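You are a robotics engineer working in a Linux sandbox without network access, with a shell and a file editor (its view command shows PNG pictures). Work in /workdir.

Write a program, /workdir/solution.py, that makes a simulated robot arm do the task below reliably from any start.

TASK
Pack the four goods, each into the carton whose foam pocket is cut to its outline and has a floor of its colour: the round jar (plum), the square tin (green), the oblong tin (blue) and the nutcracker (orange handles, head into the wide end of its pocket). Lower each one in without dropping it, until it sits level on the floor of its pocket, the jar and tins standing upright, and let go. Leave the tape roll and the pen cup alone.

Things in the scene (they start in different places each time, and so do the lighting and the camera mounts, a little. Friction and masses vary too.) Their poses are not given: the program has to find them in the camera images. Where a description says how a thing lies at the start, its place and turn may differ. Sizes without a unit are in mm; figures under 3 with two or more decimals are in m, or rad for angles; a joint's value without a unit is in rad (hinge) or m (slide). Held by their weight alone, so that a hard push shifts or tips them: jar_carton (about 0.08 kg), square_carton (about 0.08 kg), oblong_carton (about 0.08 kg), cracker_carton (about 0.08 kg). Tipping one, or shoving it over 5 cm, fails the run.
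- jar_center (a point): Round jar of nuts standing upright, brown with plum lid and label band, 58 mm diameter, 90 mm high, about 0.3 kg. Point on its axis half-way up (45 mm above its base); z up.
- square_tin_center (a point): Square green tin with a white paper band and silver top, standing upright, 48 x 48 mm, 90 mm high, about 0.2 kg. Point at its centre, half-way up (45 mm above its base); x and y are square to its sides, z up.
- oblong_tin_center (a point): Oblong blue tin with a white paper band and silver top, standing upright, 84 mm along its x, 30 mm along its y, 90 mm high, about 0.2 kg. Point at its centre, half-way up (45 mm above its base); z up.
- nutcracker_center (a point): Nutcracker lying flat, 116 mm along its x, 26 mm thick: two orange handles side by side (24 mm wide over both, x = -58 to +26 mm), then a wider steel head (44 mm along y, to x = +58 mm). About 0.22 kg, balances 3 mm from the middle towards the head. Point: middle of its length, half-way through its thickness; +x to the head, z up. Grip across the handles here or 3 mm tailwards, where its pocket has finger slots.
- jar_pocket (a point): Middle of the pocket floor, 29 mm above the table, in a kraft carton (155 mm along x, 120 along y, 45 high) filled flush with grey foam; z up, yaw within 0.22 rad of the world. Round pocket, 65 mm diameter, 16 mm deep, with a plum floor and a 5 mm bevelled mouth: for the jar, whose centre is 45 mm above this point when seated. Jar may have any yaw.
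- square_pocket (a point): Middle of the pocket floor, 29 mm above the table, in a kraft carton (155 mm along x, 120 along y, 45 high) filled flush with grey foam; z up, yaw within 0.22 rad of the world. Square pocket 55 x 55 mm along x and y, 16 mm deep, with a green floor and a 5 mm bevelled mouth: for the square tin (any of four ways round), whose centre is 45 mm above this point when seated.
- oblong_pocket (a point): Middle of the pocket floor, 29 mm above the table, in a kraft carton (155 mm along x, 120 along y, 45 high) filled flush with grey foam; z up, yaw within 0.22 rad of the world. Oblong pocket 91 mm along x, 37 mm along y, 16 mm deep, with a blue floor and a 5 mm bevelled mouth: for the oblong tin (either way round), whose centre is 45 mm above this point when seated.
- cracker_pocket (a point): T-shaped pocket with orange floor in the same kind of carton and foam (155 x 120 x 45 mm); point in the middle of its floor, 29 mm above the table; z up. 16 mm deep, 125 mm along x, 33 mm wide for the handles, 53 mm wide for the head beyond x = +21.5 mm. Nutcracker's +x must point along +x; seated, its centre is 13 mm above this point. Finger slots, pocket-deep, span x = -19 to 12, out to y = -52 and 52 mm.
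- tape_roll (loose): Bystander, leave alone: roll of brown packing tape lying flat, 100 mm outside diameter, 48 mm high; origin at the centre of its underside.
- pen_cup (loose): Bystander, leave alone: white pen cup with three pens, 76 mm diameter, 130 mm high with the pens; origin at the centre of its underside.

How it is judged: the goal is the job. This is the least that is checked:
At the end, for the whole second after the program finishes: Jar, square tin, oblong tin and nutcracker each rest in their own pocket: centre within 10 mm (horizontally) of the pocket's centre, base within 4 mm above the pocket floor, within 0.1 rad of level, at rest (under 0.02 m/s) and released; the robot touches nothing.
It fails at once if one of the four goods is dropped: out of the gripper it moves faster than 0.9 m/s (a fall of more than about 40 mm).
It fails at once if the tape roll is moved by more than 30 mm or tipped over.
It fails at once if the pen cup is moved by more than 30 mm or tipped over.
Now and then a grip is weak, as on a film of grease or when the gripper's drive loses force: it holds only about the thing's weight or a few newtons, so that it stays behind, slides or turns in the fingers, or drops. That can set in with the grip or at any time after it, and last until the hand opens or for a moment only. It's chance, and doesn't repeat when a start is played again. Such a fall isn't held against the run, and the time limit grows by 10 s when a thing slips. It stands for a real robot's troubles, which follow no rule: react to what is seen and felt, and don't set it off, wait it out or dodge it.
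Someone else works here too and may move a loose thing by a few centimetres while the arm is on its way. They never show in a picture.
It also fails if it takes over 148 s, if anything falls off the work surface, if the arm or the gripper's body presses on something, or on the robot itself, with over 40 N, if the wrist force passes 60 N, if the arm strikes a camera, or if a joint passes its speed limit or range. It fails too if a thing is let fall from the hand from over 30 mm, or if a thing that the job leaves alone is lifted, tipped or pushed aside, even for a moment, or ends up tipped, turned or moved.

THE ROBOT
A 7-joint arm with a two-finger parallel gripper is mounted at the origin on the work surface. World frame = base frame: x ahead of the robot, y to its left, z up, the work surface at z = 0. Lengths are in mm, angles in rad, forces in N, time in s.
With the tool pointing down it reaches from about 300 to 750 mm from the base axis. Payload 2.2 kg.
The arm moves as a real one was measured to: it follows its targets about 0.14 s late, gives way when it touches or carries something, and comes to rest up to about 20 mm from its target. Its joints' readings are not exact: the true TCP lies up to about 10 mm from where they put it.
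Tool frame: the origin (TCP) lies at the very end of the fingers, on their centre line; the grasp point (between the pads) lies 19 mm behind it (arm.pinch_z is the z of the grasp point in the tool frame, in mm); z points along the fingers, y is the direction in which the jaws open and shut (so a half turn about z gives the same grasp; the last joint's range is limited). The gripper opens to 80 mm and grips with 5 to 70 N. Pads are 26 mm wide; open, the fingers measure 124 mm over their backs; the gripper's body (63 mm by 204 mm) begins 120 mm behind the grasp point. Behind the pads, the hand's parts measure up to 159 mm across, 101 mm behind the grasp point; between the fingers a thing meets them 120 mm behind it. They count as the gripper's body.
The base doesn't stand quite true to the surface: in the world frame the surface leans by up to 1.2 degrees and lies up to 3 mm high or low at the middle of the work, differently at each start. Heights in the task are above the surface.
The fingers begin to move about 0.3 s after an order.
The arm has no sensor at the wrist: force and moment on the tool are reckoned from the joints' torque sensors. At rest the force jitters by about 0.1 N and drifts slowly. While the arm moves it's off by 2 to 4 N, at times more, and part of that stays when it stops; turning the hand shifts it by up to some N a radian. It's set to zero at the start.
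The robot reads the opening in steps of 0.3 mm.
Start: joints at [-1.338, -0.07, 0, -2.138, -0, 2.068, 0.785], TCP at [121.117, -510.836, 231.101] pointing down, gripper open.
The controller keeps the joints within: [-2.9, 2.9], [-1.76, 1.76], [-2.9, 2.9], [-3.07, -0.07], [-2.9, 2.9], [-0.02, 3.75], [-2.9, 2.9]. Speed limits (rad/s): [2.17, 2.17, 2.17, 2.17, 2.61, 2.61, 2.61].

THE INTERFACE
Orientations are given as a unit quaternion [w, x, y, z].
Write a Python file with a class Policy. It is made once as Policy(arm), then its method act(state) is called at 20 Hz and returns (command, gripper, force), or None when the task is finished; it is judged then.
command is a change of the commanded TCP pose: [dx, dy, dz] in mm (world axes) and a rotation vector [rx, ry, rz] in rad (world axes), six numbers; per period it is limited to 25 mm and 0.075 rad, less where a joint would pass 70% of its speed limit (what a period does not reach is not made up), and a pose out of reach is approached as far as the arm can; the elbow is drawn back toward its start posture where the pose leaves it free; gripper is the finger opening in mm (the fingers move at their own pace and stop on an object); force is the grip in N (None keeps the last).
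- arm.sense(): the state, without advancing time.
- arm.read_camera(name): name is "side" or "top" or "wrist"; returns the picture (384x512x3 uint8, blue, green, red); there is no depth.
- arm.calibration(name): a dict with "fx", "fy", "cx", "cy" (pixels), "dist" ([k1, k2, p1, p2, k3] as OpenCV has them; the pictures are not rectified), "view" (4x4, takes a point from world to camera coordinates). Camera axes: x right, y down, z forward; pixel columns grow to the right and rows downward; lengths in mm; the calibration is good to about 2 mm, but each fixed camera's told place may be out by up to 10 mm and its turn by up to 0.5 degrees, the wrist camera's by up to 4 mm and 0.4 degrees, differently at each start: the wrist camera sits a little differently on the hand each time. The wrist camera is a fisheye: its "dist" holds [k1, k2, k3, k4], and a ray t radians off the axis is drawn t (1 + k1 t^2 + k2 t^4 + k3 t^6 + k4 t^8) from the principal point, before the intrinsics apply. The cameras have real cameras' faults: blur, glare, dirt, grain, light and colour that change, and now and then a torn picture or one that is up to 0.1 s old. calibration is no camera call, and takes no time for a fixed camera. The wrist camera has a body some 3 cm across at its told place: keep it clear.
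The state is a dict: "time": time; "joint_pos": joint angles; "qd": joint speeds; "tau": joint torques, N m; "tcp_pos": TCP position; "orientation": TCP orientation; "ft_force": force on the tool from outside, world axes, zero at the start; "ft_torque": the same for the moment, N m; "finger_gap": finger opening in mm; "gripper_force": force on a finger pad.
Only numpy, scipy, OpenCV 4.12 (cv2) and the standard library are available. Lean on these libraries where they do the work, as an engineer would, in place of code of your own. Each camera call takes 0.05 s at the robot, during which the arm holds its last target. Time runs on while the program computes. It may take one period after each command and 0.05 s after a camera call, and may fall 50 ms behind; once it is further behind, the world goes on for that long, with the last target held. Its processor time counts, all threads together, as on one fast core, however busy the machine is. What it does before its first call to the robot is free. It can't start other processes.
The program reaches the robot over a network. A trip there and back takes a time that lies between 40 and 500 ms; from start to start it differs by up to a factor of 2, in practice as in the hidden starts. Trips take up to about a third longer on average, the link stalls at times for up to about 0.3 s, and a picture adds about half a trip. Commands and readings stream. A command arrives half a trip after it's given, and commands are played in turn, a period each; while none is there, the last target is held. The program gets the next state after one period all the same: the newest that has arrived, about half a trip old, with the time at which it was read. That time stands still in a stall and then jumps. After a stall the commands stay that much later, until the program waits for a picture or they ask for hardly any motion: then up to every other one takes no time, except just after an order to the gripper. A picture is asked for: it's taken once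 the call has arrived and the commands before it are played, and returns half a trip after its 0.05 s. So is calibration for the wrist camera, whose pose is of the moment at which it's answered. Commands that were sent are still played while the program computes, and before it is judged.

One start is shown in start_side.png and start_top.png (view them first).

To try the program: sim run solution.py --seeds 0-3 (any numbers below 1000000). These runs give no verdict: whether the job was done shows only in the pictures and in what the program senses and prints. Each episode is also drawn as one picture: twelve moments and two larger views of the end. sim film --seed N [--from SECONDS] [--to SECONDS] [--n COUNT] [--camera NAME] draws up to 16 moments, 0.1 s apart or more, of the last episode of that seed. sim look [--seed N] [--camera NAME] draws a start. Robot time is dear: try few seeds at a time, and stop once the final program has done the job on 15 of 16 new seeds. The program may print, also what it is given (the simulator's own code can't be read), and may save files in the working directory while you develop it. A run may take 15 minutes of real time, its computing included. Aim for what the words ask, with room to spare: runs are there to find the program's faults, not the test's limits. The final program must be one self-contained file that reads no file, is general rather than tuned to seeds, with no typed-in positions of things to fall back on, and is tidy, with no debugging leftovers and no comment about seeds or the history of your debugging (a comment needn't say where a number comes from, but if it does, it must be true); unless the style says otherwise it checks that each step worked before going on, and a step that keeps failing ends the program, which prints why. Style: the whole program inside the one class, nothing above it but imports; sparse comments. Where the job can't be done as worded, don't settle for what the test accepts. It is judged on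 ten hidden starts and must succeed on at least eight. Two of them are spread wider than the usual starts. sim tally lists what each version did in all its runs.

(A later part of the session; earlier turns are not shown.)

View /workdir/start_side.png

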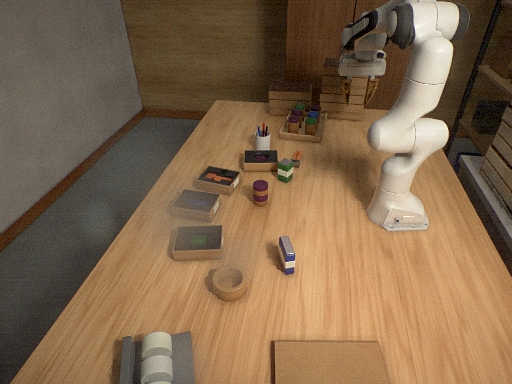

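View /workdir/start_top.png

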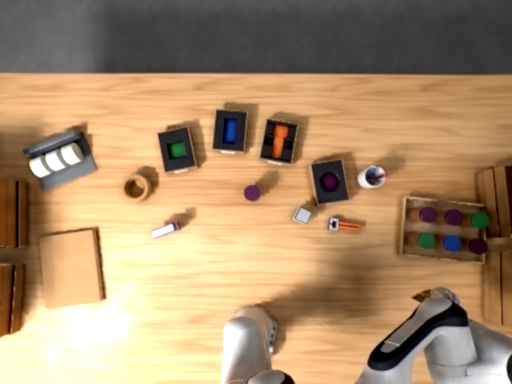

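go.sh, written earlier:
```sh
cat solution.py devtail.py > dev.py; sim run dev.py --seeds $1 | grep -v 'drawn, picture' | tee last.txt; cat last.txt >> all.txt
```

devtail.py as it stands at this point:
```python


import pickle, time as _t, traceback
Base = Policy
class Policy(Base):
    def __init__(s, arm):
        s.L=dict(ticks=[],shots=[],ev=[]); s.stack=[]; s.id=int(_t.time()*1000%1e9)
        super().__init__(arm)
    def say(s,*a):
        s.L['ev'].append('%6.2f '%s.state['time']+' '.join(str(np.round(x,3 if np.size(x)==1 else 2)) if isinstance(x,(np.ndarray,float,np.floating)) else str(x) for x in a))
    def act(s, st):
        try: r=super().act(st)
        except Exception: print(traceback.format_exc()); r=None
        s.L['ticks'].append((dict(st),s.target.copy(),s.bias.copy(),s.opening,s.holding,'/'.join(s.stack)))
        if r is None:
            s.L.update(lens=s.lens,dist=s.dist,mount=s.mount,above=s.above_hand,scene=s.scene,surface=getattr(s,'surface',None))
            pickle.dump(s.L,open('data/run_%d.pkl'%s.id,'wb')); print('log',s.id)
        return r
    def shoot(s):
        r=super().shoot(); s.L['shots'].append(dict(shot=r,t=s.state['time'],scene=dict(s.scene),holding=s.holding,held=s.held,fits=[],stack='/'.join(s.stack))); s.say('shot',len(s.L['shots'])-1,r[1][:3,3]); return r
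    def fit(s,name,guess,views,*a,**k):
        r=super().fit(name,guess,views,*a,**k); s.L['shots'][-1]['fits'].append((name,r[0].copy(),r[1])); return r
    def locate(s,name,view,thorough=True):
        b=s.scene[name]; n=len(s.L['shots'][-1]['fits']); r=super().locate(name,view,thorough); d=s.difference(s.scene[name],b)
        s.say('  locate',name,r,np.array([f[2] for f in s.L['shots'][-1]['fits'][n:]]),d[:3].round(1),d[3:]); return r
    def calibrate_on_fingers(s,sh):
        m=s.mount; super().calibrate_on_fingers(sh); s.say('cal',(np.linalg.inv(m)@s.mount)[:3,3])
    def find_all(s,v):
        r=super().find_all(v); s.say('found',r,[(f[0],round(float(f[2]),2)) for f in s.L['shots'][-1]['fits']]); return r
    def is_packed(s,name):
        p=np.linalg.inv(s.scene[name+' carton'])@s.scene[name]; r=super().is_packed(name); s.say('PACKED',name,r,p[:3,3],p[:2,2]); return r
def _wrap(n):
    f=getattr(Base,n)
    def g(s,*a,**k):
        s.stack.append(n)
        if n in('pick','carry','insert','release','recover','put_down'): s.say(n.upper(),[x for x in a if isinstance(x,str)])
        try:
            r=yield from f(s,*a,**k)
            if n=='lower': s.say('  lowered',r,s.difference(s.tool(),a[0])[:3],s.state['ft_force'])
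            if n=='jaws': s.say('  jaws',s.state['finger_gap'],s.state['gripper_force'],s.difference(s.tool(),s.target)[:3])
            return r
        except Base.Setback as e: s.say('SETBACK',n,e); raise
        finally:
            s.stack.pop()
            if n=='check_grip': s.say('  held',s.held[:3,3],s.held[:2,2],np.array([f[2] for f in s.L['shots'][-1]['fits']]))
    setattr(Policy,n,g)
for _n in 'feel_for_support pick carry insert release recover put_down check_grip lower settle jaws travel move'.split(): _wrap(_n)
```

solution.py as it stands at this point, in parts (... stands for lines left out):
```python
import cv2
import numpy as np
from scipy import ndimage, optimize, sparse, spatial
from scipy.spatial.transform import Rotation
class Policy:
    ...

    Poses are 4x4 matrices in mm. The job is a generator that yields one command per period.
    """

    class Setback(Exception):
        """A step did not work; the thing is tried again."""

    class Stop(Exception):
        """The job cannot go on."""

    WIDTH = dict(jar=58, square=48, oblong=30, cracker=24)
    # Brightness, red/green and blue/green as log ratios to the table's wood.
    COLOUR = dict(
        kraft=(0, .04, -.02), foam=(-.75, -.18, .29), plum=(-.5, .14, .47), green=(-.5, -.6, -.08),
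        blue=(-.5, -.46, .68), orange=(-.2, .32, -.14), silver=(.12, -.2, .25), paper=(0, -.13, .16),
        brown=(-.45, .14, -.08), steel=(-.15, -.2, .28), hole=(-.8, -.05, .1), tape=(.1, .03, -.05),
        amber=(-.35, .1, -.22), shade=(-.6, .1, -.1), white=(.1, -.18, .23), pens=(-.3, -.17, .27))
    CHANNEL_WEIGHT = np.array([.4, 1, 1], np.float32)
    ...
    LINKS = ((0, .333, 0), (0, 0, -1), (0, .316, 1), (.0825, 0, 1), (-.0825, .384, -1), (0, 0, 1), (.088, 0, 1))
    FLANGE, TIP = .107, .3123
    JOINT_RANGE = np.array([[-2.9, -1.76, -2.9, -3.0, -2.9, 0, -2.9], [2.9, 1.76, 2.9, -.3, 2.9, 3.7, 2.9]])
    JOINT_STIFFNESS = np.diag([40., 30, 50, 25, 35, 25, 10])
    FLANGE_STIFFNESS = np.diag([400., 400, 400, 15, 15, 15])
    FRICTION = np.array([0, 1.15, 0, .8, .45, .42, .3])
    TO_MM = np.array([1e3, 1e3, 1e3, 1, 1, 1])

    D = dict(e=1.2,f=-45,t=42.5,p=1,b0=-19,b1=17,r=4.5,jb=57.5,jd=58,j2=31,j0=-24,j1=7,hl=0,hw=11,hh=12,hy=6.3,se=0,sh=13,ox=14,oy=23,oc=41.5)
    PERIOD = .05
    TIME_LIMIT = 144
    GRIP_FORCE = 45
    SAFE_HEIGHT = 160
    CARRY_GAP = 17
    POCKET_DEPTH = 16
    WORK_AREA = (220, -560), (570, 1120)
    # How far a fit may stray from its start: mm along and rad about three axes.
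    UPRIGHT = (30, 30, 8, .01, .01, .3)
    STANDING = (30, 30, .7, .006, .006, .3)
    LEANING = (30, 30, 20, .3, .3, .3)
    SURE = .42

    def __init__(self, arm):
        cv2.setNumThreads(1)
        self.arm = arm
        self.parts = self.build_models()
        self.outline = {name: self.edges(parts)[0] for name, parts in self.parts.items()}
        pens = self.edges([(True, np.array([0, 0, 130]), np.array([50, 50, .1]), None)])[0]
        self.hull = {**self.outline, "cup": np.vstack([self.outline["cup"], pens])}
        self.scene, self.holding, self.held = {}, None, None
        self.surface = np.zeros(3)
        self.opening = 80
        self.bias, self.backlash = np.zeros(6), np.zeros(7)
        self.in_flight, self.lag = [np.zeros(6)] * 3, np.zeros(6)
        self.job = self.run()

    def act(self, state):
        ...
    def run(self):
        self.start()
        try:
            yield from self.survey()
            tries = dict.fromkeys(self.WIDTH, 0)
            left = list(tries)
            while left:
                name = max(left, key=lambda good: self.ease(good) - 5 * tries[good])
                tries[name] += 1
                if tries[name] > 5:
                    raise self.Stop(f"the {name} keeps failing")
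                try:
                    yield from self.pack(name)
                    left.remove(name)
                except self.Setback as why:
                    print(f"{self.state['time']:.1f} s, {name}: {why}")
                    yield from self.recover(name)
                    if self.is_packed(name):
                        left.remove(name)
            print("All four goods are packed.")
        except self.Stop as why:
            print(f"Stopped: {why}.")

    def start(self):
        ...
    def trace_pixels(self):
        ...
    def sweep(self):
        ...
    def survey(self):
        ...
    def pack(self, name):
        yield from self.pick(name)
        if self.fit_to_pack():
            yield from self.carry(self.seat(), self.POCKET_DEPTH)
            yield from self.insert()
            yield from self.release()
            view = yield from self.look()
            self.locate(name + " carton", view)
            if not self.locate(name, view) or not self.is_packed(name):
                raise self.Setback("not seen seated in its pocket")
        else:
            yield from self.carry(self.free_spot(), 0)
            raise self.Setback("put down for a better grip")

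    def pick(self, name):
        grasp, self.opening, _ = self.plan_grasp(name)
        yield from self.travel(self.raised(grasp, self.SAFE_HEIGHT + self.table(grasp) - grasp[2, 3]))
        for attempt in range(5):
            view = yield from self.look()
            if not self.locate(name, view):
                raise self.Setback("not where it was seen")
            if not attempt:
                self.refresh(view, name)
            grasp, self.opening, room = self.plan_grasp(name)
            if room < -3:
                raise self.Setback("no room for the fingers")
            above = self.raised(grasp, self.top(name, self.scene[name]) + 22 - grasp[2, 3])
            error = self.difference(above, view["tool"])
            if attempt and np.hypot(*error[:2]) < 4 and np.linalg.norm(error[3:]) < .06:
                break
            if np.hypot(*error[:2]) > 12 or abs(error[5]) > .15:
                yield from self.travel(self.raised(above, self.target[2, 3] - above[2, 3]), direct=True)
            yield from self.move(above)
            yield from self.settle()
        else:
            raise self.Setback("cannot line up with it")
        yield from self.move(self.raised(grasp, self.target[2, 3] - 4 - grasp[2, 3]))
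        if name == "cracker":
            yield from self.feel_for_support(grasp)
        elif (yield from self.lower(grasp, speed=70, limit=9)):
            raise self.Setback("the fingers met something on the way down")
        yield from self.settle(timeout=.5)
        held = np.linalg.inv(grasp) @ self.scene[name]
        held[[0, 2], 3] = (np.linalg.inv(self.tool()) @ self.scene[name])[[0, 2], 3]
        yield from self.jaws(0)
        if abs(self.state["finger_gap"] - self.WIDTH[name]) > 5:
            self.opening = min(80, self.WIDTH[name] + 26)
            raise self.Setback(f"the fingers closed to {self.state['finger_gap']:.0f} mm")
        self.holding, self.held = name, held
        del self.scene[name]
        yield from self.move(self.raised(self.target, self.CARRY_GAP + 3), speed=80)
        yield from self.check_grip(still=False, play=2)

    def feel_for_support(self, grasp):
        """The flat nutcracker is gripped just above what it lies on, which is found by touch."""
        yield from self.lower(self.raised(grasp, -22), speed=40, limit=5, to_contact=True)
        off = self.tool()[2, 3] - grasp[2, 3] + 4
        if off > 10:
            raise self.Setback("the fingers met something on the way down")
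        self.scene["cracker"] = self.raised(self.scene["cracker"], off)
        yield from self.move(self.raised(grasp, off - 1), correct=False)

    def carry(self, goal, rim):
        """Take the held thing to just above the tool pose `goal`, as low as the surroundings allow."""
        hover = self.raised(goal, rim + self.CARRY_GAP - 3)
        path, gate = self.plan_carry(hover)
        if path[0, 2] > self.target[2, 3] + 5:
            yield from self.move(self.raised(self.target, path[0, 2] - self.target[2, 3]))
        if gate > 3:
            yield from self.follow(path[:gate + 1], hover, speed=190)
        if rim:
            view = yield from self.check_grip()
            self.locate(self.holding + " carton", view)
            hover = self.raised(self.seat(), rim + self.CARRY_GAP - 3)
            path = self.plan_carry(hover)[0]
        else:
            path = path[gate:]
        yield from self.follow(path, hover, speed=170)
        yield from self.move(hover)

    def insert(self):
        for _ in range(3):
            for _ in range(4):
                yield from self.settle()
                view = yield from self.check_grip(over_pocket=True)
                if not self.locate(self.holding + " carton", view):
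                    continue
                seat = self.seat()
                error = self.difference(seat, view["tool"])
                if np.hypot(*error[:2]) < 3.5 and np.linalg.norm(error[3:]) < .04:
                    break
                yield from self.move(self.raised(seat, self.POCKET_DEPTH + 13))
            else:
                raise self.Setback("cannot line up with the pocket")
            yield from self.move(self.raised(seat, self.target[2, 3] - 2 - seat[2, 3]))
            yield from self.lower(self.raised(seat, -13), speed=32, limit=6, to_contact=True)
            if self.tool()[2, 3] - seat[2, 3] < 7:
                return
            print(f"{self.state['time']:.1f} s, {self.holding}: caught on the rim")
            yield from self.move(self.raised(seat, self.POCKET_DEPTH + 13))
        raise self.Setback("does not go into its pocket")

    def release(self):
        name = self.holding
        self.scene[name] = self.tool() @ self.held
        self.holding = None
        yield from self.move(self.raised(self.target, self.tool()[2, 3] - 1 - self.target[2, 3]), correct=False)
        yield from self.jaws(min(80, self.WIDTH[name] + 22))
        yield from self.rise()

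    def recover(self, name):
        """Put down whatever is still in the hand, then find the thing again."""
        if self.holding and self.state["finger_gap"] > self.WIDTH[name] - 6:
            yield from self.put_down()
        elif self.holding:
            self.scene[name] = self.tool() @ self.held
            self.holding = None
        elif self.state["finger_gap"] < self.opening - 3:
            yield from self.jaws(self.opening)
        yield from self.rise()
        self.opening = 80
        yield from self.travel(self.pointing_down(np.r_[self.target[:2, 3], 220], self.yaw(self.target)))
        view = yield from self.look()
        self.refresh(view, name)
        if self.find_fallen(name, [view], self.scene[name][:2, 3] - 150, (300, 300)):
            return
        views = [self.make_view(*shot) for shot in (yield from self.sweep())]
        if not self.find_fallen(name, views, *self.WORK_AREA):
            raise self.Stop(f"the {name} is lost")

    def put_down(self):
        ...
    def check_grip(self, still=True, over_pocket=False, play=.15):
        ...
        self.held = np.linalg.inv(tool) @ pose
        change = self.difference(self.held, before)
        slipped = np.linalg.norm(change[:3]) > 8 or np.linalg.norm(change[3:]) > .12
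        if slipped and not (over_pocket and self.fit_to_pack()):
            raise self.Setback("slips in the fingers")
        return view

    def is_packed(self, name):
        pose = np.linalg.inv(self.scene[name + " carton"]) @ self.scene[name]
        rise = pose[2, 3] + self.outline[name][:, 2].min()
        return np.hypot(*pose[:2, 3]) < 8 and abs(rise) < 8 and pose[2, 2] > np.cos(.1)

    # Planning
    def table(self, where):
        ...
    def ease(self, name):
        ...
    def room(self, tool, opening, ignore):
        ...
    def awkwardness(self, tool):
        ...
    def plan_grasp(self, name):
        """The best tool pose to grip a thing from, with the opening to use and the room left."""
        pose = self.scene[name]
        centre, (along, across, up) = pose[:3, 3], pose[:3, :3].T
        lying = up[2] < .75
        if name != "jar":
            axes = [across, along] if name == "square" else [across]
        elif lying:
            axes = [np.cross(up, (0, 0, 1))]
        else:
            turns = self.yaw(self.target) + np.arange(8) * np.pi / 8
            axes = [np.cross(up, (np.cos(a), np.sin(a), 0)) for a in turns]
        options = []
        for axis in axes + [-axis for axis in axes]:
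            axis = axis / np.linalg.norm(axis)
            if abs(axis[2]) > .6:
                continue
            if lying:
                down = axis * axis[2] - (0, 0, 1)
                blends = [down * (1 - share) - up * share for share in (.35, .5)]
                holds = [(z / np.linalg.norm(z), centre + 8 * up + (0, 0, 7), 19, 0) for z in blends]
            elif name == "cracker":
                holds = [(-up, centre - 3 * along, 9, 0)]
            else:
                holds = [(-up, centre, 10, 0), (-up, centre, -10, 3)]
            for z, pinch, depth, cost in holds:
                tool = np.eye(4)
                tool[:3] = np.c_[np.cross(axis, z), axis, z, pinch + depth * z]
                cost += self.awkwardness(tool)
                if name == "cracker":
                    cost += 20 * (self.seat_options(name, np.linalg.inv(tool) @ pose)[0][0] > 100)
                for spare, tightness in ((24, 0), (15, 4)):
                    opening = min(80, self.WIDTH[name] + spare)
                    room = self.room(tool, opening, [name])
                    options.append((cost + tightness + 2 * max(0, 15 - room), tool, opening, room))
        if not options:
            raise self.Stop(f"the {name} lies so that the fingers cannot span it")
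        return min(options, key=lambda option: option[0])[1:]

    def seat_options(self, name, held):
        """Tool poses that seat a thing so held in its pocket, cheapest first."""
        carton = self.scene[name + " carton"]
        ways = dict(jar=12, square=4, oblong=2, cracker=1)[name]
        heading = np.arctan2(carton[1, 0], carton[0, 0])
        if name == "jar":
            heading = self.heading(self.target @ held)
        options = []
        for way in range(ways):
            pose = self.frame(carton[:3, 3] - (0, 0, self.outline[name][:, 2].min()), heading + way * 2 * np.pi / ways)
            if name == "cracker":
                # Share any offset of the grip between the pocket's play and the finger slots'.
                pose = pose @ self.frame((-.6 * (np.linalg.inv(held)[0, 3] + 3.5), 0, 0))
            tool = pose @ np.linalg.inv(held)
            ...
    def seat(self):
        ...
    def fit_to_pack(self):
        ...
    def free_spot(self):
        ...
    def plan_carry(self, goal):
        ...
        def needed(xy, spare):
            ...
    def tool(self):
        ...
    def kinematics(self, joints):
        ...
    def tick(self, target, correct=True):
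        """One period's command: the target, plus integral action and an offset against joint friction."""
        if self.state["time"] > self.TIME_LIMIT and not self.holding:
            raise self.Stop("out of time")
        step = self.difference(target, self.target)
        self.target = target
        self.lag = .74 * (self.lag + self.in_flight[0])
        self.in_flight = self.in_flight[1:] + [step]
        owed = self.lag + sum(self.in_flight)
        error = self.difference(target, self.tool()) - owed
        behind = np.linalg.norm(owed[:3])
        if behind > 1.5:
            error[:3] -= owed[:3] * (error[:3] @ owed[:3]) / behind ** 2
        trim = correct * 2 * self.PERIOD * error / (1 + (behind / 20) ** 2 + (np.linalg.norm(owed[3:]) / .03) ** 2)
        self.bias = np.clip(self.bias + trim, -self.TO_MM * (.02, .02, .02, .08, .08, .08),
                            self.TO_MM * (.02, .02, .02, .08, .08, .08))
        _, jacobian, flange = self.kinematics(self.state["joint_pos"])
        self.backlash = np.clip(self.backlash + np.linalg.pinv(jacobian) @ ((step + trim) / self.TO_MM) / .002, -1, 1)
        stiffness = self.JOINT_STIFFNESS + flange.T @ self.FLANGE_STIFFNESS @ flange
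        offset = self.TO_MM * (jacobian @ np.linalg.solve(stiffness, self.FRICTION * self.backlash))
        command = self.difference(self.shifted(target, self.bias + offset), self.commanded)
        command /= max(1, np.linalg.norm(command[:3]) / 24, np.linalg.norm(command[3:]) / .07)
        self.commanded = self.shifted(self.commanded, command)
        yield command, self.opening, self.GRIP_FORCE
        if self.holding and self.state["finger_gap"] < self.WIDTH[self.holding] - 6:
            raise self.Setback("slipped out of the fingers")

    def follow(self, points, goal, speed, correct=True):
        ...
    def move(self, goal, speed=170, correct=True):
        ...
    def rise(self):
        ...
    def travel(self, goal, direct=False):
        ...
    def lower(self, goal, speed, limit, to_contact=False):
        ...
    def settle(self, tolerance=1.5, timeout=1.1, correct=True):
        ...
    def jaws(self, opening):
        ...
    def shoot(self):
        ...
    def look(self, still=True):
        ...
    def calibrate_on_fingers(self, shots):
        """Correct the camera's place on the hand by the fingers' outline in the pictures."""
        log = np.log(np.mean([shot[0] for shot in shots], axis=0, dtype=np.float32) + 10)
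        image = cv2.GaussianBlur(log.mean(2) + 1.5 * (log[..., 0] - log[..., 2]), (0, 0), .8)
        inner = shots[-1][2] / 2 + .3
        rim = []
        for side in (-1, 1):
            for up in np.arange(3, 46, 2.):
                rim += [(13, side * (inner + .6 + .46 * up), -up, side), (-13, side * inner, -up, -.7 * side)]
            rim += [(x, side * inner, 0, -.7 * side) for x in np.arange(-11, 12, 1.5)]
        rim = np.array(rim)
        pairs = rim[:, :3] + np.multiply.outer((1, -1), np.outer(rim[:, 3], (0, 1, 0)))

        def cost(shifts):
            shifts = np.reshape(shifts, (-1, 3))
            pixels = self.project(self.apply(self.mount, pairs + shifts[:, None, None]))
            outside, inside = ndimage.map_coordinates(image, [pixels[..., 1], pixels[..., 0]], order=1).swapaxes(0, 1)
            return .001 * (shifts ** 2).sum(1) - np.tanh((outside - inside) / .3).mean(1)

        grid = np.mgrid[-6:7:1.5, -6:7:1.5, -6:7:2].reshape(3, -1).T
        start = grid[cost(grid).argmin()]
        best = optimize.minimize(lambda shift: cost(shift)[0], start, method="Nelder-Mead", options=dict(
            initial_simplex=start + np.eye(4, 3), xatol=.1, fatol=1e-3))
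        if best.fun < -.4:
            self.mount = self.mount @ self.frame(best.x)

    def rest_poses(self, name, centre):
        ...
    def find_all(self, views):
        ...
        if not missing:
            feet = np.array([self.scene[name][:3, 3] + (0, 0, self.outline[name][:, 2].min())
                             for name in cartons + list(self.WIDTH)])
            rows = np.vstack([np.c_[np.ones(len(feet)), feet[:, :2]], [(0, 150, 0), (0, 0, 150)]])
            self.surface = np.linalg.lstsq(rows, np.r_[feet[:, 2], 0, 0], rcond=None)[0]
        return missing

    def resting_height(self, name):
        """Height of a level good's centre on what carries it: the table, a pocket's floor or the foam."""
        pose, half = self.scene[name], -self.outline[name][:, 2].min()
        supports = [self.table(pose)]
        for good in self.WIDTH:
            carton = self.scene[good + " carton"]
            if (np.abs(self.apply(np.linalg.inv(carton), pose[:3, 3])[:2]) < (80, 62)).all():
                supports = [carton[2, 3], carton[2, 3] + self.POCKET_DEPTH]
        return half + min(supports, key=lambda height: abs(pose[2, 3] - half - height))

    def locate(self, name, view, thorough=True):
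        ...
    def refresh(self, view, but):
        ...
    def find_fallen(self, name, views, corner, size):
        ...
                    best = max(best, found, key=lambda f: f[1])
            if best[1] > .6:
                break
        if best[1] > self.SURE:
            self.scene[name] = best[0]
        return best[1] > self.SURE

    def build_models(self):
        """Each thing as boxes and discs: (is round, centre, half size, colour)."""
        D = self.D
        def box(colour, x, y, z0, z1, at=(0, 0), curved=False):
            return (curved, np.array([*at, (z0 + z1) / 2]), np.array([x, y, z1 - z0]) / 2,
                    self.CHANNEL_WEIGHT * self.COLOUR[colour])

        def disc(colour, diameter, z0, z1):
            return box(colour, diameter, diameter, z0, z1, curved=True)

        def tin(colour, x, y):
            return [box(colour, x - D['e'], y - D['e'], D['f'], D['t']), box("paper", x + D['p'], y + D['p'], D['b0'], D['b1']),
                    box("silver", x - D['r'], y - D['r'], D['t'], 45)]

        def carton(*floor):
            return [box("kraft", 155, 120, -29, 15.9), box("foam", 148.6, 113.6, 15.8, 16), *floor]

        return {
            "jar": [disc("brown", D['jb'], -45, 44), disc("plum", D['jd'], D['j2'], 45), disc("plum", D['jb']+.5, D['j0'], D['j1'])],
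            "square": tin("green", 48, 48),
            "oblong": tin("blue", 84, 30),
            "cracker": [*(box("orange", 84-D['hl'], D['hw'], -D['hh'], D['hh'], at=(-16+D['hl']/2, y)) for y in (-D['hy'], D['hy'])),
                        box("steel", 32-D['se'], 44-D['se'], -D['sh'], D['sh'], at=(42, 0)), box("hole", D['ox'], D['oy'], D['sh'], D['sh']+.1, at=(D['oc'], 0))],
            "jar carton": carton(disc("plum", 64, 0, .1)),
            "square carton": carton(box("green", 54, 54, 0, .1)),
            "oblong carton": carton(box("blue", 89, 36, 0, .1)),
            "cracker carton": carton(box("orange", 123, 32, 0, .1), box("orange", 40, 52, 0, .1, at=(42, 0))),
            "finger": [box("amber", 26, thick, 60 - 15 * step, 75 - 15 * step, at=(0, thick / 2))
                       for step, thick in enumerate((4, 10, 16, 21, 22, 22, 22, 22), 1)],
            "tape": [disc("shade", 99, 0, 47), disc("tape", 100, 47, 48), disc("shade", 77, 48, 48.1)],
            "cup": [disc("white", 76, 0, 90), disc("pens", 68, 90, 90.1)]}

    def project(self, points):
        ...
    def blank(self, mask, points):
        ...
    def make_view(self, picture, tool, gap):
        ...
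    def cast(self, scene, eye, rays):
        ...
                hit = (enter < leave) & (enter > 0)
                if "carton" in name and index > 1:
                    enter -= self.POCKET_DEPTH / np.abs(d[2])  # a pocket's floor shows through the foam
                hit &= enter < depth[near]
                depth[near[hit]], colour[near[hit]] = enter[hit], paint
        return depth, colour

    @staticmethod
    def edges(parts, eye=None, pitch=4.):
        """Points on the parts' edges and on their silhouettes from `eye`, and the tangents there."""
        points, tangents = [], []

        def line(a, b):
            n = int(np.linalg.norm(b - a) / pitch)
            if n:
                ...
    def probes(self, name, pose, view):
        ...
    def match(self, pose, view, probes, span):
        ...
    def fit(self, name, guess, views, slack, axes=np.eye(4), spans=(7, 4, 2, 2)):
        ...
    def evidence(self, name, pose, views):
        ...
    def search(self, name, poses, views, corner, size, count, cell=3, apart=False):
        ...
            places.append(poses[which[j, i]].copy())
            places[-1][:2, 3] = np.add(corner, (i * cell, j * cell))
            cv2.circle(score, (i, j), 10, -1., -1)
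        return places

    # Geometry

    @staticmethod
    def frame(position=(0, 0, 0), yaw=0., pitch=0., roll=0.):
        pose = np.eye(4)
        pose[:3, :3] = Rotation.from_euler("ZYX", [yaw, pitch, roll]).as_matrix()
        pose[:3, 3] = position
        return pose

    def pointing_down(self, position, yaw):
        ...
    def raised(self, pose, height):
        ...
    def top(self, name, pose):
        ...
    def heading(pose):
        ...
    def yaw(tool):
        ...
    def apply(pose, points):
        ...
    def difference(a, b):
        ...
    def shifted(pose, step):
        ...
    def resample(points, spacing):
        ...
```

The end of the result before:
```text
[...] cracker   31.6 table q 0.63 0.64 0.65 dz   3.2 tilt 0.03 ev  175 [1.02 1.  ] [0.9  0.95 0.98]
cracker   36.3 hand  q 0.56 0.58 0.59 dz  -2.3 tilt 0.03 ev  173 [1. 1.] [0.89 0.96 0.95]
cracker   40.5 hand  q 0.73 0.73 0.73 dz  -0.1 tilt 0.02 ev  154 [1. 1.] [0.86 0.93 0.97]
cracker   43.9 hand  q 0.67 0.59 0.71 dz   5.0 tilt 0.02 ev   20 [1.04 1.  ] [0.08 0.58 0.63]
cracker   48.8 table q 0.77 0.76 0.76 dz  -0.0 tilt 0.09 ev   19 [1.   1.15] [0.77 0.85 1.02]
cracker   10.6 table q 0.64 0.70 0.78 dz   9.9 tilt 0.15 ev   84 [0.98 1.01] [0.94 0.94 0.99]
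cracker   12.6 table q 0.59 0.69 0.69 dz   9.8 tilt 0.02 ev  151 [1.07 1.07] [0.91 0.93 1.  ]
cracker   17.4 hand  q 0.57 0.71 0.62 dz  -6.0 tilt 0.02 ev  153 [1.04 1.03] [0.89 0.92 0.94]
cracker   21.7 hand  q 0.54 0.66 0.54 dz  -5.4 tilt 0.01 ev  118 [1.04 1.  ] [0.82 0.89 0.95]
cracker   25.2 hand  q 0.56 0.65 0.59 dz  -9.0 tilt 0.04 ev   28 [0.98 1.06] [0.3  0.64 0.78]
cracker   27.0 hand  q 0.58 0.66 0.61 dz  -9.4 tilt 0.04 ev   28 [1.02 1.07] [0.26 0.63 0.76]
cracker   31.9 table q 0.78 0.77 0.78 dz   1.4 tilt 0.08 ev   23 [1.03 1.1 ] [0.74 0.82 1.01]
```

```bash
cd /workdir; python3 - <<'E'
s=open('solution.py').read()
def rep(a,b):
    global s
    assert s.count(a)==1,(s.count(a),a)
    s=s.replace(a,b)
def between(a,b,new):
    global s
    i=s.index(a); j=s.index(b,i); s=s[:i]+new+s[j:]
between("    D = dict(","    PERIOD","")
rep("        D = self.D\n","")
between('''            return [box(colour, x - D''','''
        def carton''','''            return [box(colour, x - 1.8, y - 1.8, -45, 41.8), box("paper", x + 1.6, y + 1.6, -19, 19),
                    box("silver", x - 5, y - 5, 41.8, 45)]
''')
between('''            "jar": [disc''','''            "square": tin''','''            "jar": [disc("brown", 57.5, -45, 44), disc("plum", 58, 33, 45), disc("plum", 58, -25, 6.5)],
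''')
between('''            "cracker": [*(''','''            "jar carton"''','''            "cracker": [*(box("orange", 83, 11.5, -11, 11, at=(-15.5, y)) for y in (-5.9, 5.9)),
                        box("steel", 31.4, 43.4, -13, 12, at=(42, 0)), box("hole", 14, 24, 12, 12.1, at=(41, 0))],
''')
rep("STANDING = (30, 30, .7,","STANDING = (30, 30, 1.3,")
rep('''        self.opening = 80
        self.bias''','''        self.handled, self.watch_grip = set(), False
        self.opening, self.deadline = 80, self.TIME_LIMIT
        self.bias''')
rep("    TIME_LIMIT = 144","    TIME_LIMIT, SLIP_ALLOWANCE = 147, 10")
rep('''        if self.state["time"] > self.TIME_LIMIT and''','''        if self.state["time"] > self.deadline and''')
rep('''        if self.holding and self.state["finger_gap"] < self.WIDTH[self.holding] - 6:
            raise self.Setback("slipped out of the fingers")
''','''        if self.watch_grip:
            if self.state["finger_gap"] < self.WIDTH[self.holding] - 7:
                raise self.Slip("slipped out of the fingers")
            if self.state["gripper_force"] < self.GRIP_FORCE / 2:
                raise self.Slip("the grip has gone weak")
''')
rep('''    class Stop(''','''    class Slip(Setback):
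        """The grip has failed."""

    class Stop(''')
rep('''                    yield from self.recover(name)
''','''                    self.deadline += self.SLIP_ALLOWANCE * isinstance(why, self.Slip)
                    yield from self.recover(name)
''')
between('''        if name == "cracker":
            yield from self.feel''','''    def carry(self''','''        if name == "cracker":
            yield from self.feel_for_support(grasp)
        elif (yield from self.lower(grasp, speed=70, limit=9)):
            raise self.Setback("the fingers met something on the way down")
        yield from self.settle(timeout=.5)
        held = np.linalg.inv(grasp) @ self.scene[name]
        held[[0, 2], 3] = (np.linalg.inv(self.tool()) @ self.scene[name])[[0, 2], 3]
        self.handled.add(name)
        yield from self.grip(name)
        self.holding, self.held, self.watch_grip = name, held, True
        del self.scene[name]
        yield from self.move(self.raised(self.target, self.CARRY_GAP + 3), speed=80)
        yield from self.check_grip(fresh=True)

    def feel_for_support(self, grasp):
        """The flat nutcracker is gripped just above what it lies on, which is found by touch."""
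        yield from self.lower(self.raised(grasp, -22), speed=35, limit=5, to_contact=True)
        height = self.tool()[2, 3] - grasp[2, 3]
        if height > 7:
            raise self.Setback("the fingers met something on the way down")
        yield from self.move(self.raised(grasp, max(height, -9) + 3.5), correct=False)

    def grip(self, name):
        opening = self.opening
        for _ in range(2):
            yield from self.jaws(0)
            gap, force = self.state["finger_gap"], self.state["gripper_force"]
            if abs(gap - self.WIDTH[name]) < 5 and force > .7 * self.GRIP_FORCE:
                return
            yield from self.jaws(max(opening, min(80, gap + 12)))
        raise self.Setback(f"the fingers close to {gap:.0f} mm with {force:.0f} N")

''')
between('''    def release(self''','''    def is_packed''','''    def let_go(self):
        self.scene[self.holding] = self.tool() @ self.held
        self.holding, self.watch_grip = None, False

    def release(self):
        opening = min(80, self.state["finger_gap"] + 24)
        self.let_go()
        yield from self.move(self.raised(self.target, self.tool()[2, 3] - 1 - self.target[2, 3]), correct=False)
        yield from self.jaws(opening)
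        yield from self.rise()

    def recover(self, name):
        """Put down whatever is still in the hand, then find the thing again."""
        self.watch_grip = False
        if self.holding:
            yield from self.put_down()
        yield from self.rise()
        self.opening = 80
        view = yield from self.look()
        self.refresh(view, name)
        if self.locate(name, view) > .62 and self.scene[name][2, 2] > .9:
            return
        yield from self.travel(self.pointing_down(np.r_[self.target[:2, 3], 240], self.yaw(self.target)))
        if not self.find_fallen(name, [(yield from self.look())], self.scene[name][:2, 3] - 160, (320, 320)):
            views = [self.make_view(*shot) for shot in (yield from self.sweep())]
            if not self.find_fallen(name, views, *self.WORK_AREA):
                raise self.Stop(f"the {name} is lost")
        if name in ("square", "oblong") and self.scene[name][2, 2] < .5:
            yield from self.tell_ends_apart(name)

    def put_down(self):
        """Set the held thing down near where it is, upright and not on the edge of a carton."""
        name = self.holding
        yield from self.settle(tolerance=np.inf, timeout=.3)
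        seen = self.state["finger_gap"] > 4 and self.measure_grip(self.make_view(*self.shoot()))
        if self.state["finger_gap"] <= 4:
            self.let_go()
            return
        pose = self.target @ self.held
        for carton in (self.scene[good + " carton"] for good in self.WIDTH):
            place = self.apply(np.linalg.inv(carton), pose[:3, 3])
            inside = np.clip(place, (-55, -38, -999), (55, 38, 999))
            if np.abs(place - inside).max() < 55 and self.bottom(name, pose) > carton[2, 3] + self.POCKET_DEPTH + 2:
                shift = self.frame(carton[:3, :3] @ (inside - place))
                if self.room(shift @ self.target, 80, []) > 5:
                    yield from self.move(shift @ self.target)
                break
        pose = self.target @ self.held
        axis = np.cross(pose[:3, 2], (0, 0, 1))
        if seen and np.linalg.norm(axis) > .15 and self.state["gripper_force"] > self.GRIP_FORCE / 2:
            righted = self.shifted(pose, np.r_[0, 0, 6, axis * .8]) @ np.linalg.inv(self.held)
            if self.room(righted, 80, []) > 5 and self.awkwardness(righted) < 100:
                yield from self.move(righted)
        drop = self.bottom(name, self.target @ self.held) - self.table(self.target)
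        if not seen:
            drop = self.target[2, 3] - self.table(self.target)
        yield from self.lower(self.raised(self.target, -max(drop, 0) - 10), speed=45, limit=6, to_contact=True)
        yield from self.release()

    def tell_ends_apart(self, name):
        """Look at both ends of a fallen tin to learn which is its top."""
        pose, views = self.scene[name], []
        for side in (-1, 1):
            eye = pose[:2, 3] + 150 * side * pose[:2, 2]
            bearing = np.arctan2(eye[1], eye[0])
            radius = np.clip(np.hypot(*eye) - 70, 300, 640)
            yield from self.travel(self.pointing_down((radius * np.cos(bearing), radius * np.sin(bearing), 190), bearing))
            views.append((yield from self.look()))
        ways = [pose, pose @ self.frame(pitch=np.pi)]
        self.scene[name] = max(ways, key=lambda way: sum(
            self.evidence(name, self.fit(name, way, [view], self.STANDING)[0], [view]) for view in views))

    def check_grip(self, fresh=False, over_pocket=False):
        """Measure how the thing sits in the hand, and give up the grip if it is sliding."""
        before = self.held
        view = yield from self.look(still=not fresh)
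        if not self.measure_grip(view, fresh):
            view = yield from self.look()
            if not self.measure_grip(view, fresh):
                raise self.Slip("not seen in the hand")
        change = self.difference(self.held, before)
        slipped = np.linalg.norm(change[:3]) > 8 or np.linalg.norm(change[3:]) > .12
        if slipped and not (over_pocket and self.fit_to_pack()):
            raise self.Slip("slides in the fingers")
        return view

    def measure_grip(self, view, fresh=False):
        name, tool = self.holding, view["tool"]
        slack = (3, 2, 1, .005, .005, .03) if fresh else (.15, .15, .15, .002, .002, .003)
        kept = self.fit(name, tool @ self.held, [view], slack, tool)
        slips = [(0, 0)]
        if kept[1] < self.SURE + .03:
            slips = [(slide, turn) for slide in (0, 14, 28) for turn in (-.9, -.5, -.2, 0, .2, .5, .9)]
        starts = [tool @ self.frame((0, 0, slide - 15), pitch=turn) @ self.frame((0, 0, 15)) @ self.held
                  for slide, turn in slips]
        pose, quality = self.prefer(name, kept, [self.fit(name, start, [view], self.SLIDING, tool) for start in starts], [view])
        if quality > self.SURE - .07:
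            self.held = np.linalg.inv(tool) @ pose
        return quality > self.SURE - .07

''')
rep("    SURE =","    SLIDING = (15, .4, 15, .005, .2, .01)\n    SURE =")
rep('''        rim = np.array(rim)
''','''        rim = np.array(rim) + (.6, 1.2, -3, 0)  # where the outline shows, on average, against the nominal pads
''')
between('''    def resting_height''','''    def build_models''','''    def resting_height(self, name, pose):
        """Height of a level good's centre on what carries it: the table, a pocket's floor or the foam."""
        half = -self.outline[name][:, 2].min()
        supports = [self.table(pose)]
        for good in self.WIDTH:
            carton = self.scene[good + " carton"]
            if (np.abs(self.apply(np.linalg.inv(carton), pose[:3, 3])[:2]) < (80, 62)).all():
                supports = [carton[2, 3], carton[2, 3] + self.POCKET_DEPTH]
        return half + min(supports, key=lambda height: abs(pose[2, 3] - half - height))

    def prefer(self, name, plain, others, views):
        """The plain fit, unless another is clearly better both on its edges and on its colours."""
        others = [found for found in others if found[1] > max(plain[1] + .03, .3)]
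        if others:
            gains = [self.evidence(name, found[0], views) for found in others]
            if max(gains) > 1.06 * self.evidence(name, plain[0], views) + 4:
                return others[np.argmax(gains)]
        return plain

    def locate(self, name, view, thorough=True):
        """Update a thing's pose from a close view, also if it has been moved a little. Returns the quality, or 0."""
        start = last = self.scene[name]
        if last[2, 2] > np.cos(.3):
            start = self.frame(last[:3, 3], self.heading(last))
            if name in self.WIDTH:
                start[2, 3] = self.resting_height(name, last)
        slack = self.UPRIGHT if thorough and "carton" in name else self.STANDING
        best = self.fit(name, start, [view], slack)
        if best[1] < (.72 if thorough else .5):
            poses = [self.shifted(start, np.r_[0, 0, 0, 0, 0, turn]) for turn in (0, -.25, .25)]
            for other in self.search(name, poses, [view], last[:2, 3] - 66, (132, 132), count=2):
                if np.linalg.norm(other[:2, 3] - best[0][:2, 3]) > 4:
                    found = self.fit(name, other, [view], slack)
                    best = found if found[1] > best[1] + .02 else best
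        if thorough and name in self.handled:
            best = self.prefer(name, best, [self.fit(name, pose, [view], self.LEANING) for pose in (best[0], last)], [view])
        if best[1] < self.SURE:
            return 0
        self.scene[name] = best[0]
        return best[1]

    def refresh(self, view, but):
        """Update the things that are near and in plain view."""
        for name, pose in list(self.scene.items()):
            column, row = self.project(self.apply(view["camera"], pose[:3, 3]))
            if name != but and 80 < column < 430 and 30 < row < 330 and view["colour"][int(row), int(column), 3]:
                self.locate(name, view, thorough=False)

    def find_fallen(self, name, views, corner, size):
        """Look for a good standing, leaning or lying, on the table or on a carton."""
        centre = np.add(corner, np.divide(size, 2))
        ways = [self.rest_poses(name, (0, 0, 0))]
        turns = np.arange(18) * np.pi / 9
        if name != "cracker":
            ways.append([self.frame(yaw=turn, pitch=np.pi / 2) for turn in turns])
        if name == "oblong":
            ways.append([self.frame(yaw=turn, roll=np.pi / 2) for turn in turns])
        finds = []
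        for poses in ways:
            for support in (0, 38):
                lift = self.table(centre) + support - self.bottom(name, poses[0])
                placed = [self.frame(np.r_[centre, lift]) @ pose for pose in poses]
                for start in self.search(name, placed, views, corner, size, count=3, cell=4):
                    flat = self.fit(name, start, views, self.UPRIGHT)
                    leaning = self.fit(name, flat[0], views, self.LEANING, spans=(9, 7, 4, 3, 2, 2))
                    finds.append(self.prefer(name, flat, [leaning], views))
        finds = [(self.evidence(name, pose, views) * quality, pose) for pose, quality in finds if quality > self.SURE]
        score, pose = max(finds, key=lambda find: find[0], default=(0, None))
        if score > 3:
            self.scene[name] = pose
        return score > 3

''')
rep('''    @staticmethod
    def heading''','''    def bottom(self, name, pose):
        return self.apply(pose, self.outline[name])[:, 2].min()

    @staticmethod
    def heading''')
rep("seat[2, 3] < 7:","seat[2, 3] < 5:")
rep('''            yield from self.carry(self.free_spot(), 0)
            raise''','''            yield from self.carry(self.free_spot(), 0)
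            raise''')
open('solution.py','w').write(s)
s=open('devtail.py').read()
s=s.replace("            if n=='check_grip': s.say('  held',s.held[:3,3],s.held[:2,2],np.array([f[2] for f in s.L['shots'][-1]['fits']]))\n","")
s=s.replace("    def is_packed","""    def measure_grip(s,*a):
        r=super().measure_grip(*a); s.say('  held',r,s.held[:3,3],s.held[:2,2],np.array([f[2] for f in s.L['shots'][-1]['fits']])[:8]); return r
    def find_fallen(s,n,*a):
        r=super().find_fallen(n,*a); s.say('FALLEN',r,s.scene[n][:3,3],s.scene[n][:3,2]); return r
    def is_packed""")
open('devtail.py','w').write(s)
E
cat > sm.sh <<'E'
for i in $(grep -o 'log [0-9]*' last.txt | cut -d' ' -f2); do echo == $i; python3 dv.py $i | grep -E "$1"|cut -c1-150; done
E
bash go.sh 5-8; bash sm.sh ' cal|held|lowered|PACKED|SETB|locate.* 0 |FALL'
```

```text
seed 5: ran (86.69 s, 3.57 s of it while the program computed)
  peaks (forces smoothed over 0.04 s; joint_speed as a share of its limit): {'wrist_N': 11.4, 'joint_speed': 0.53}
  printed:
    All four goods are packed.
    log 216718339
seed 6: ran (84.54 s, 3.29 s of it while the program computed)
  peaks (forces smoothed over 0.04 s; joint_speed as a share of its limit): {'wrist_N': 10.46, 'joint_speed': 0.5}
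  printed:
    All four goods are packed.
    log 216718347
seed 7: ran (84.91 s, 4.01 s of it while the program computed)
  peaks (forces smoothed over 0.04 s; joint_speed as a share of its limit): {'wrist_N': 14.27, 'joint_speed': 0.62}
  printed:
    All four goods are packed.
    log 216718339
seed 8: ran (89.25 s, 3.38 s of it while the program computed)
  peaks (forces smoothed over 0.04 s; joint_speed as a share of its limit): {'wrist_N': 7.59, 'joint_speed': 0.44}; upsets: ['jar was moved 16 mm at 17.7 s']
  printed:
    All four goods are packed.
    log 216718340
4 run
== 216718339
  7.17 cal [3.16 0.89 4.14]
 13.88   lowered False [-0.21 -0.13 11.02] [ 2.6  -5.13  1.91]
 16.14   held True [-0.66  0.23 -9.19] [-0. -0.] [0.55 0.61]
 18.87   held True [-0.66  0.25 -9.18] [-0. -0.] [0.46 0.51]
 21.09   held True [-0.65  0.28 -9.18] [-0.  0.] [0.5  0.58]
 23.20   lowered False [ 1.26 -0.54 10.38] [ 1.57 -3.12  4.13]
 25.86 PACKED oblong True [-1.49 -0.75 45.86] [-0. -0.]
 33.34   lowered True [-0.12 -0.05 21.61] [ 0.51 -2.49 11.29]
 35.94   held True [ 2.8   0.38 -5.37] [-0. -0.] [0.6  0.64]
 37.84   held True [ 2.79  0.37 -5.38] [-0. -0.] [0.58 0.61]
 37.84   locate cracker carton 0 [0. 0. 0.] [0. 0. 0.] [0. 0. 0.]
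 42.48   held True [ 2.75  0.37 -5.39] [-0. -0.] [0.51 0.63]
 43.94   held True [ 2.72  0.39 -5.4 ] [-0. -0.] [0.58 0.7 ]
 45.98   lowered False [0.89 0.05 9.42] [-1.68 -3.07  2.49]
 48.73 PACKED cracker True [ 0.82 -0.55 13.07] [0. 0.]
 54.49   lowered False [-0.5   0.63 25.29] [-1.59 -1.96  4.09]
 57.00   held True [  0.12   0.17 -11.72] [-0. -0.] [0.48 0.49]
 60.27   held True [  0.12   0.15 -11.73] [-0. -0.] [0.52 0.57]
 63.38   held True [  0.15   0.15 -11.74] [-0. -0.] [0.55 0.63]
 65.38   lowered True [ 0.72  0.85 11.99] [-0.78 -0.81  6.22]
 67.88 PACKED jar True [ 2.18 -0.48 45.41] [0. 0.]
 73.77   lowered False [-0.44  0.38  8.87] [-0.92 -1.37  1.26]
 75.93   held True [ -0.91   0.59 -10.97] [-0.  0.] [0.57 0.62]
 78.26   held True [ -0.93   0.58 -10.99] [-0.  0.] [0.52 0.57]
 80.64   held True [ -0.91   0.57 -10.99] [-0.  0.] [0.57 0.56]
 82.66   lowered True [ 0.32 -1.25  7.52] [-0.89 -3.49  4.32]
 85.25 PACKED square True [ 2.79 -3.06 45.15] [-0.  0.]
== 216718347
  7.12 cal [ 0.19  1.69 -1.12]
 10.28   locate tape 0 [0.4  0.4  0.24] [0. 0. 0.] [0. 0. 0.]
 14.84   lowered True [ 1.33 -0.26 22.16] [-6.87 -6.01 11.08]
 17.85   held True [-4.34 -0.62 -4.72] [0. 0.] [0.66 0.67]
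 19.18   held True [-4.34 -0.61 -4.72] [0. 0.] [0.69 0.72]
 23.51   held True [-4.35 -0.63 -4.72] [0. 0.] [0.63 0.62]
 25.41   lowered True [ 1.38 -0.84 10.44] [-0.79 -4.38  6.64]
 28.18 PACKED cracker True [-2.200e-01  1.000e-02  1.309e+01] [-0. -0.]
 34.29   lowered False [-0.74  0.17 11.33] [ 1.65 -3.47  1.01]
 36.64   held True [-0.07 -0.16 -9.9 ] [ 0. -0.] [0.55 0.56]
 38.83   held True [-0.07 -0.16 -9.92] [ 0. -0.] [0.62 0.68]
 41.36   held True [-0.04 -0.19 -9.94] [ 0. -0.] [0.62 0.67]
 43.37   lowered True [0.5  0.7  9.02] [-0.87 -5.35  3.93]
 46.10 PACKED jar True [-0.09  1.95 44.65] [-0. -0.]
 51.57   lowered False [-0.86 -1.42 11.65] [-2.93 -4.05  0.23]
 53.73   held True [ 0.3  -0.54 -9.68] [-0.  0.] [0.55 0.6 ]
 56.13   held True [ 0.3  -0.56 -9.69] [-0.  0.] [0.55 0.59]
 59.15   held True [ 0.32 -0.56 -9.7 ] [-0.  0.] [0.59 0.67]
 61.12   lowered False [0.16 0.25 7.02] [-4.71  0.91  4.41]
 63.67 PACKED oblong True [ 1.06 -1.25 45.17] [0. 0.]
 69.51   lowered False [-0.87  0.21 21.66] [-3.5   1.74  1.19]
 71.97   held True [ -0.4    0.09 -10.79] [-0.  0.] [0.49 0.55]
 75.89   held True [ -0.41   0.1  -10.81] [-0.  0.] [0.46 0.55]
 78.54   held True [ -0.42   0.11 -10.82] [-0.  0.] [0.45 0.51]
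 80.57   lowered False [ 0.3  -0.02  6.59] [-5.57 -0.79  4.76]
 83.08 PACKED square True [ 4.4  -0.82 44.72] [ 0. -0.]
== 216718339
  7.17 cal [3.16 0.89 4.14]
 13.88   lowered False [-0.21 -0.13 11.02] [ 2.6  -5.13  1.91]
 16.14   held True [-0.66  0.23 -9.19] [-0. -0.] [0.55 0.61]
 18.87   held True [-0.66  0.25 -9.18] [-0. -0.] [0.46 0.51]
 21.09   held True [-0.65  0.28 -9.18] [-0.  0.] [0.5  0.58]
 23.20   lowered False [ 1.26 -0.54 10.38] [ 1.57 -3.12  4.13]
 25.86 PACKED oblong True [-1.49 -0.75 45.86] [-0. -0.]
 33.34   lowered True [-0.12 -0.05 21.61] [ 0.51 -2.49 11.29]
 35.94   held True [ 2.8   0.38 -5.37] [-0. -0.] [0.6  0.64]
 37.84   held True [ 2.79  0.37 -5.38] [-0. -0.] [0.58 0.61]
 37.84   locate cracker carton 0 [0. 0. 0.] [0. 0. 0.] [0. 0. 0.]
 42.48   held True [ 2.75  0.37 -5.39] [-0. -0.] [0.51 0.63]
 43.94   held True [ 2.72  0.39 -5.4 ] [-0. -0.] [0.58 0.7 ]
 45.98   lowered False [0.89 0.05 9.42] [-1.68 -3.07  2.49]
 48.73 PACKED cracker True [ 0.82 -0.55 13.07] [0. 0.]
 54.49   lowered False [-0.5   0.63 25.29] [-1.59 -1.96  4.09]
 57.00   held True [  0.12   0.17 -11.72] [-0. -0.] [0.48 0.49]
 60.27   held True [  0.12   0.15 -11.73] [-0. -0.] [0.52 0.57]
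 63.38   held True [  0.15   0.15 -11.74] [-0. -0.] [0.55 0.63]
 65.38   lowered True [ 0.72  0.85 11.99] [-0.78 -0.81  6.22]
 67.88 PACKED jar True [ 2.18 -0.48 45.41] [0. 0.]
 73.77   lowered False [-0.44  0.38  8.87] [-0.92 -1.37  1.26]
 75.93   held True [ -0.91   0.59 -10.97] [-0.  0.] [0.57 0.62]
 78.26   held True [ -0.93   0.58 -10.99] [-0.  0.] [0.52 0.57]
 80.64   held True [ -0.91   0.57 -10.99] [-0.  0.] [0.57 0.56]
 82.66   lowered True [ 0.32 -1.25  7.52] [-0.89 -3.49  4.32]
 85.25 PACKED square True [ 2.79 -3.06 45.15] [-0.  0.]
== 216718340
  7.57 cal [ 0.34  0.03 -1.92]
 10.53   locate jar 0 [0.24 0.25 0.13] [0. 0. 0.] [0. 0. 0.]
 14.26   lowered False [-0.32 -0.34 10.86] [5.81 5.32 0.08]
 16.47   held True [ -0.7   -1.12 -10.27] [-0. -0.] [0.59 0.59]
 19.12   held True [ -0.7   -1.15 -10.28] [-0. -0.] [0.62 0.64]
 22.43   held True [ -0.71  -1.14 -10.29] [-0. -0.] [0.6  0.62]
 24.45   lowered False [0.4  0.48 9.25] [3.3  4.98 4.48]
 27.23 PACKED square True [ 1.93  2.77 45.41] [-0.  0.]
 34.26   lowered False [-0.46 -0.34 11.36] [2.76 8.4  2.38]
 36.43   held True [ -0.07  -1.2  -10.27] [ 0. -0.] [0.61 0.65]
 38.38   held True [ -0.06  -1.23 -10.27] [ 0. -0.] [0.59 0.62]
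 38.38   locate jar carton 0 [0. 0. 0.] [0. 0. 0.] [0. 0. 0.]
 41.08   held True [ -0.02  -1.25 -10.27] [ 0. -0.] [0.61 0.64]
 42.99   lowered True [ 1.04  0.56 10.13] [2.15 8.3  2.78]
 45.52 PACKED jar True [ 1.74  2.08 44.57] [0. 0.]
 51.09   lowered False [-0.2   0.46 18.11] [3.96 6.52 0.24]
 53.52   held True [-0.4  -1.16 -9.73] [ 0. -0.] [0.67 0.65]
 56.60   held True [-0.4  -1.17 -9.73] [ 0. -0.] [0.57 0.59]
 59.44   held True [-0.38 -1.12 -9.72] [ 0. -0.] [0.65 0.7 ]
 61.48   lowered False [0.61 0.91 9.21] [2.52 2.17 2.38]
 64.06 PACKED oblong True [ 0.85  0.43 45.61] [0. 0.]
 70.97   lowered True [ 0.38  0.72 22.37] [-2.35  2.42  6.79]
 73.48   held True [-2.75 -1.36 -4.31] [0. 0.] [0.64 0.65]
 79.72   held True [-2.74 -1.35 -4.31] [0. 0.] [0.62 0.68]
 79.72   locate cracker carton 0 [0.27 0.1  0.08] [0. 0. 0.] [0. 0. 0.]
 83.03   held True [-2.73 -1.36 -4.3 ] [0. 0.] [0.59 0.7 ]
 85.09   lowered False [ 0.73 -0.33 12.35] [-0.21  6.5   5.55]
 87.82 PACKED cracker True [-1.44  2.11 13.05] [0. 0.]
```

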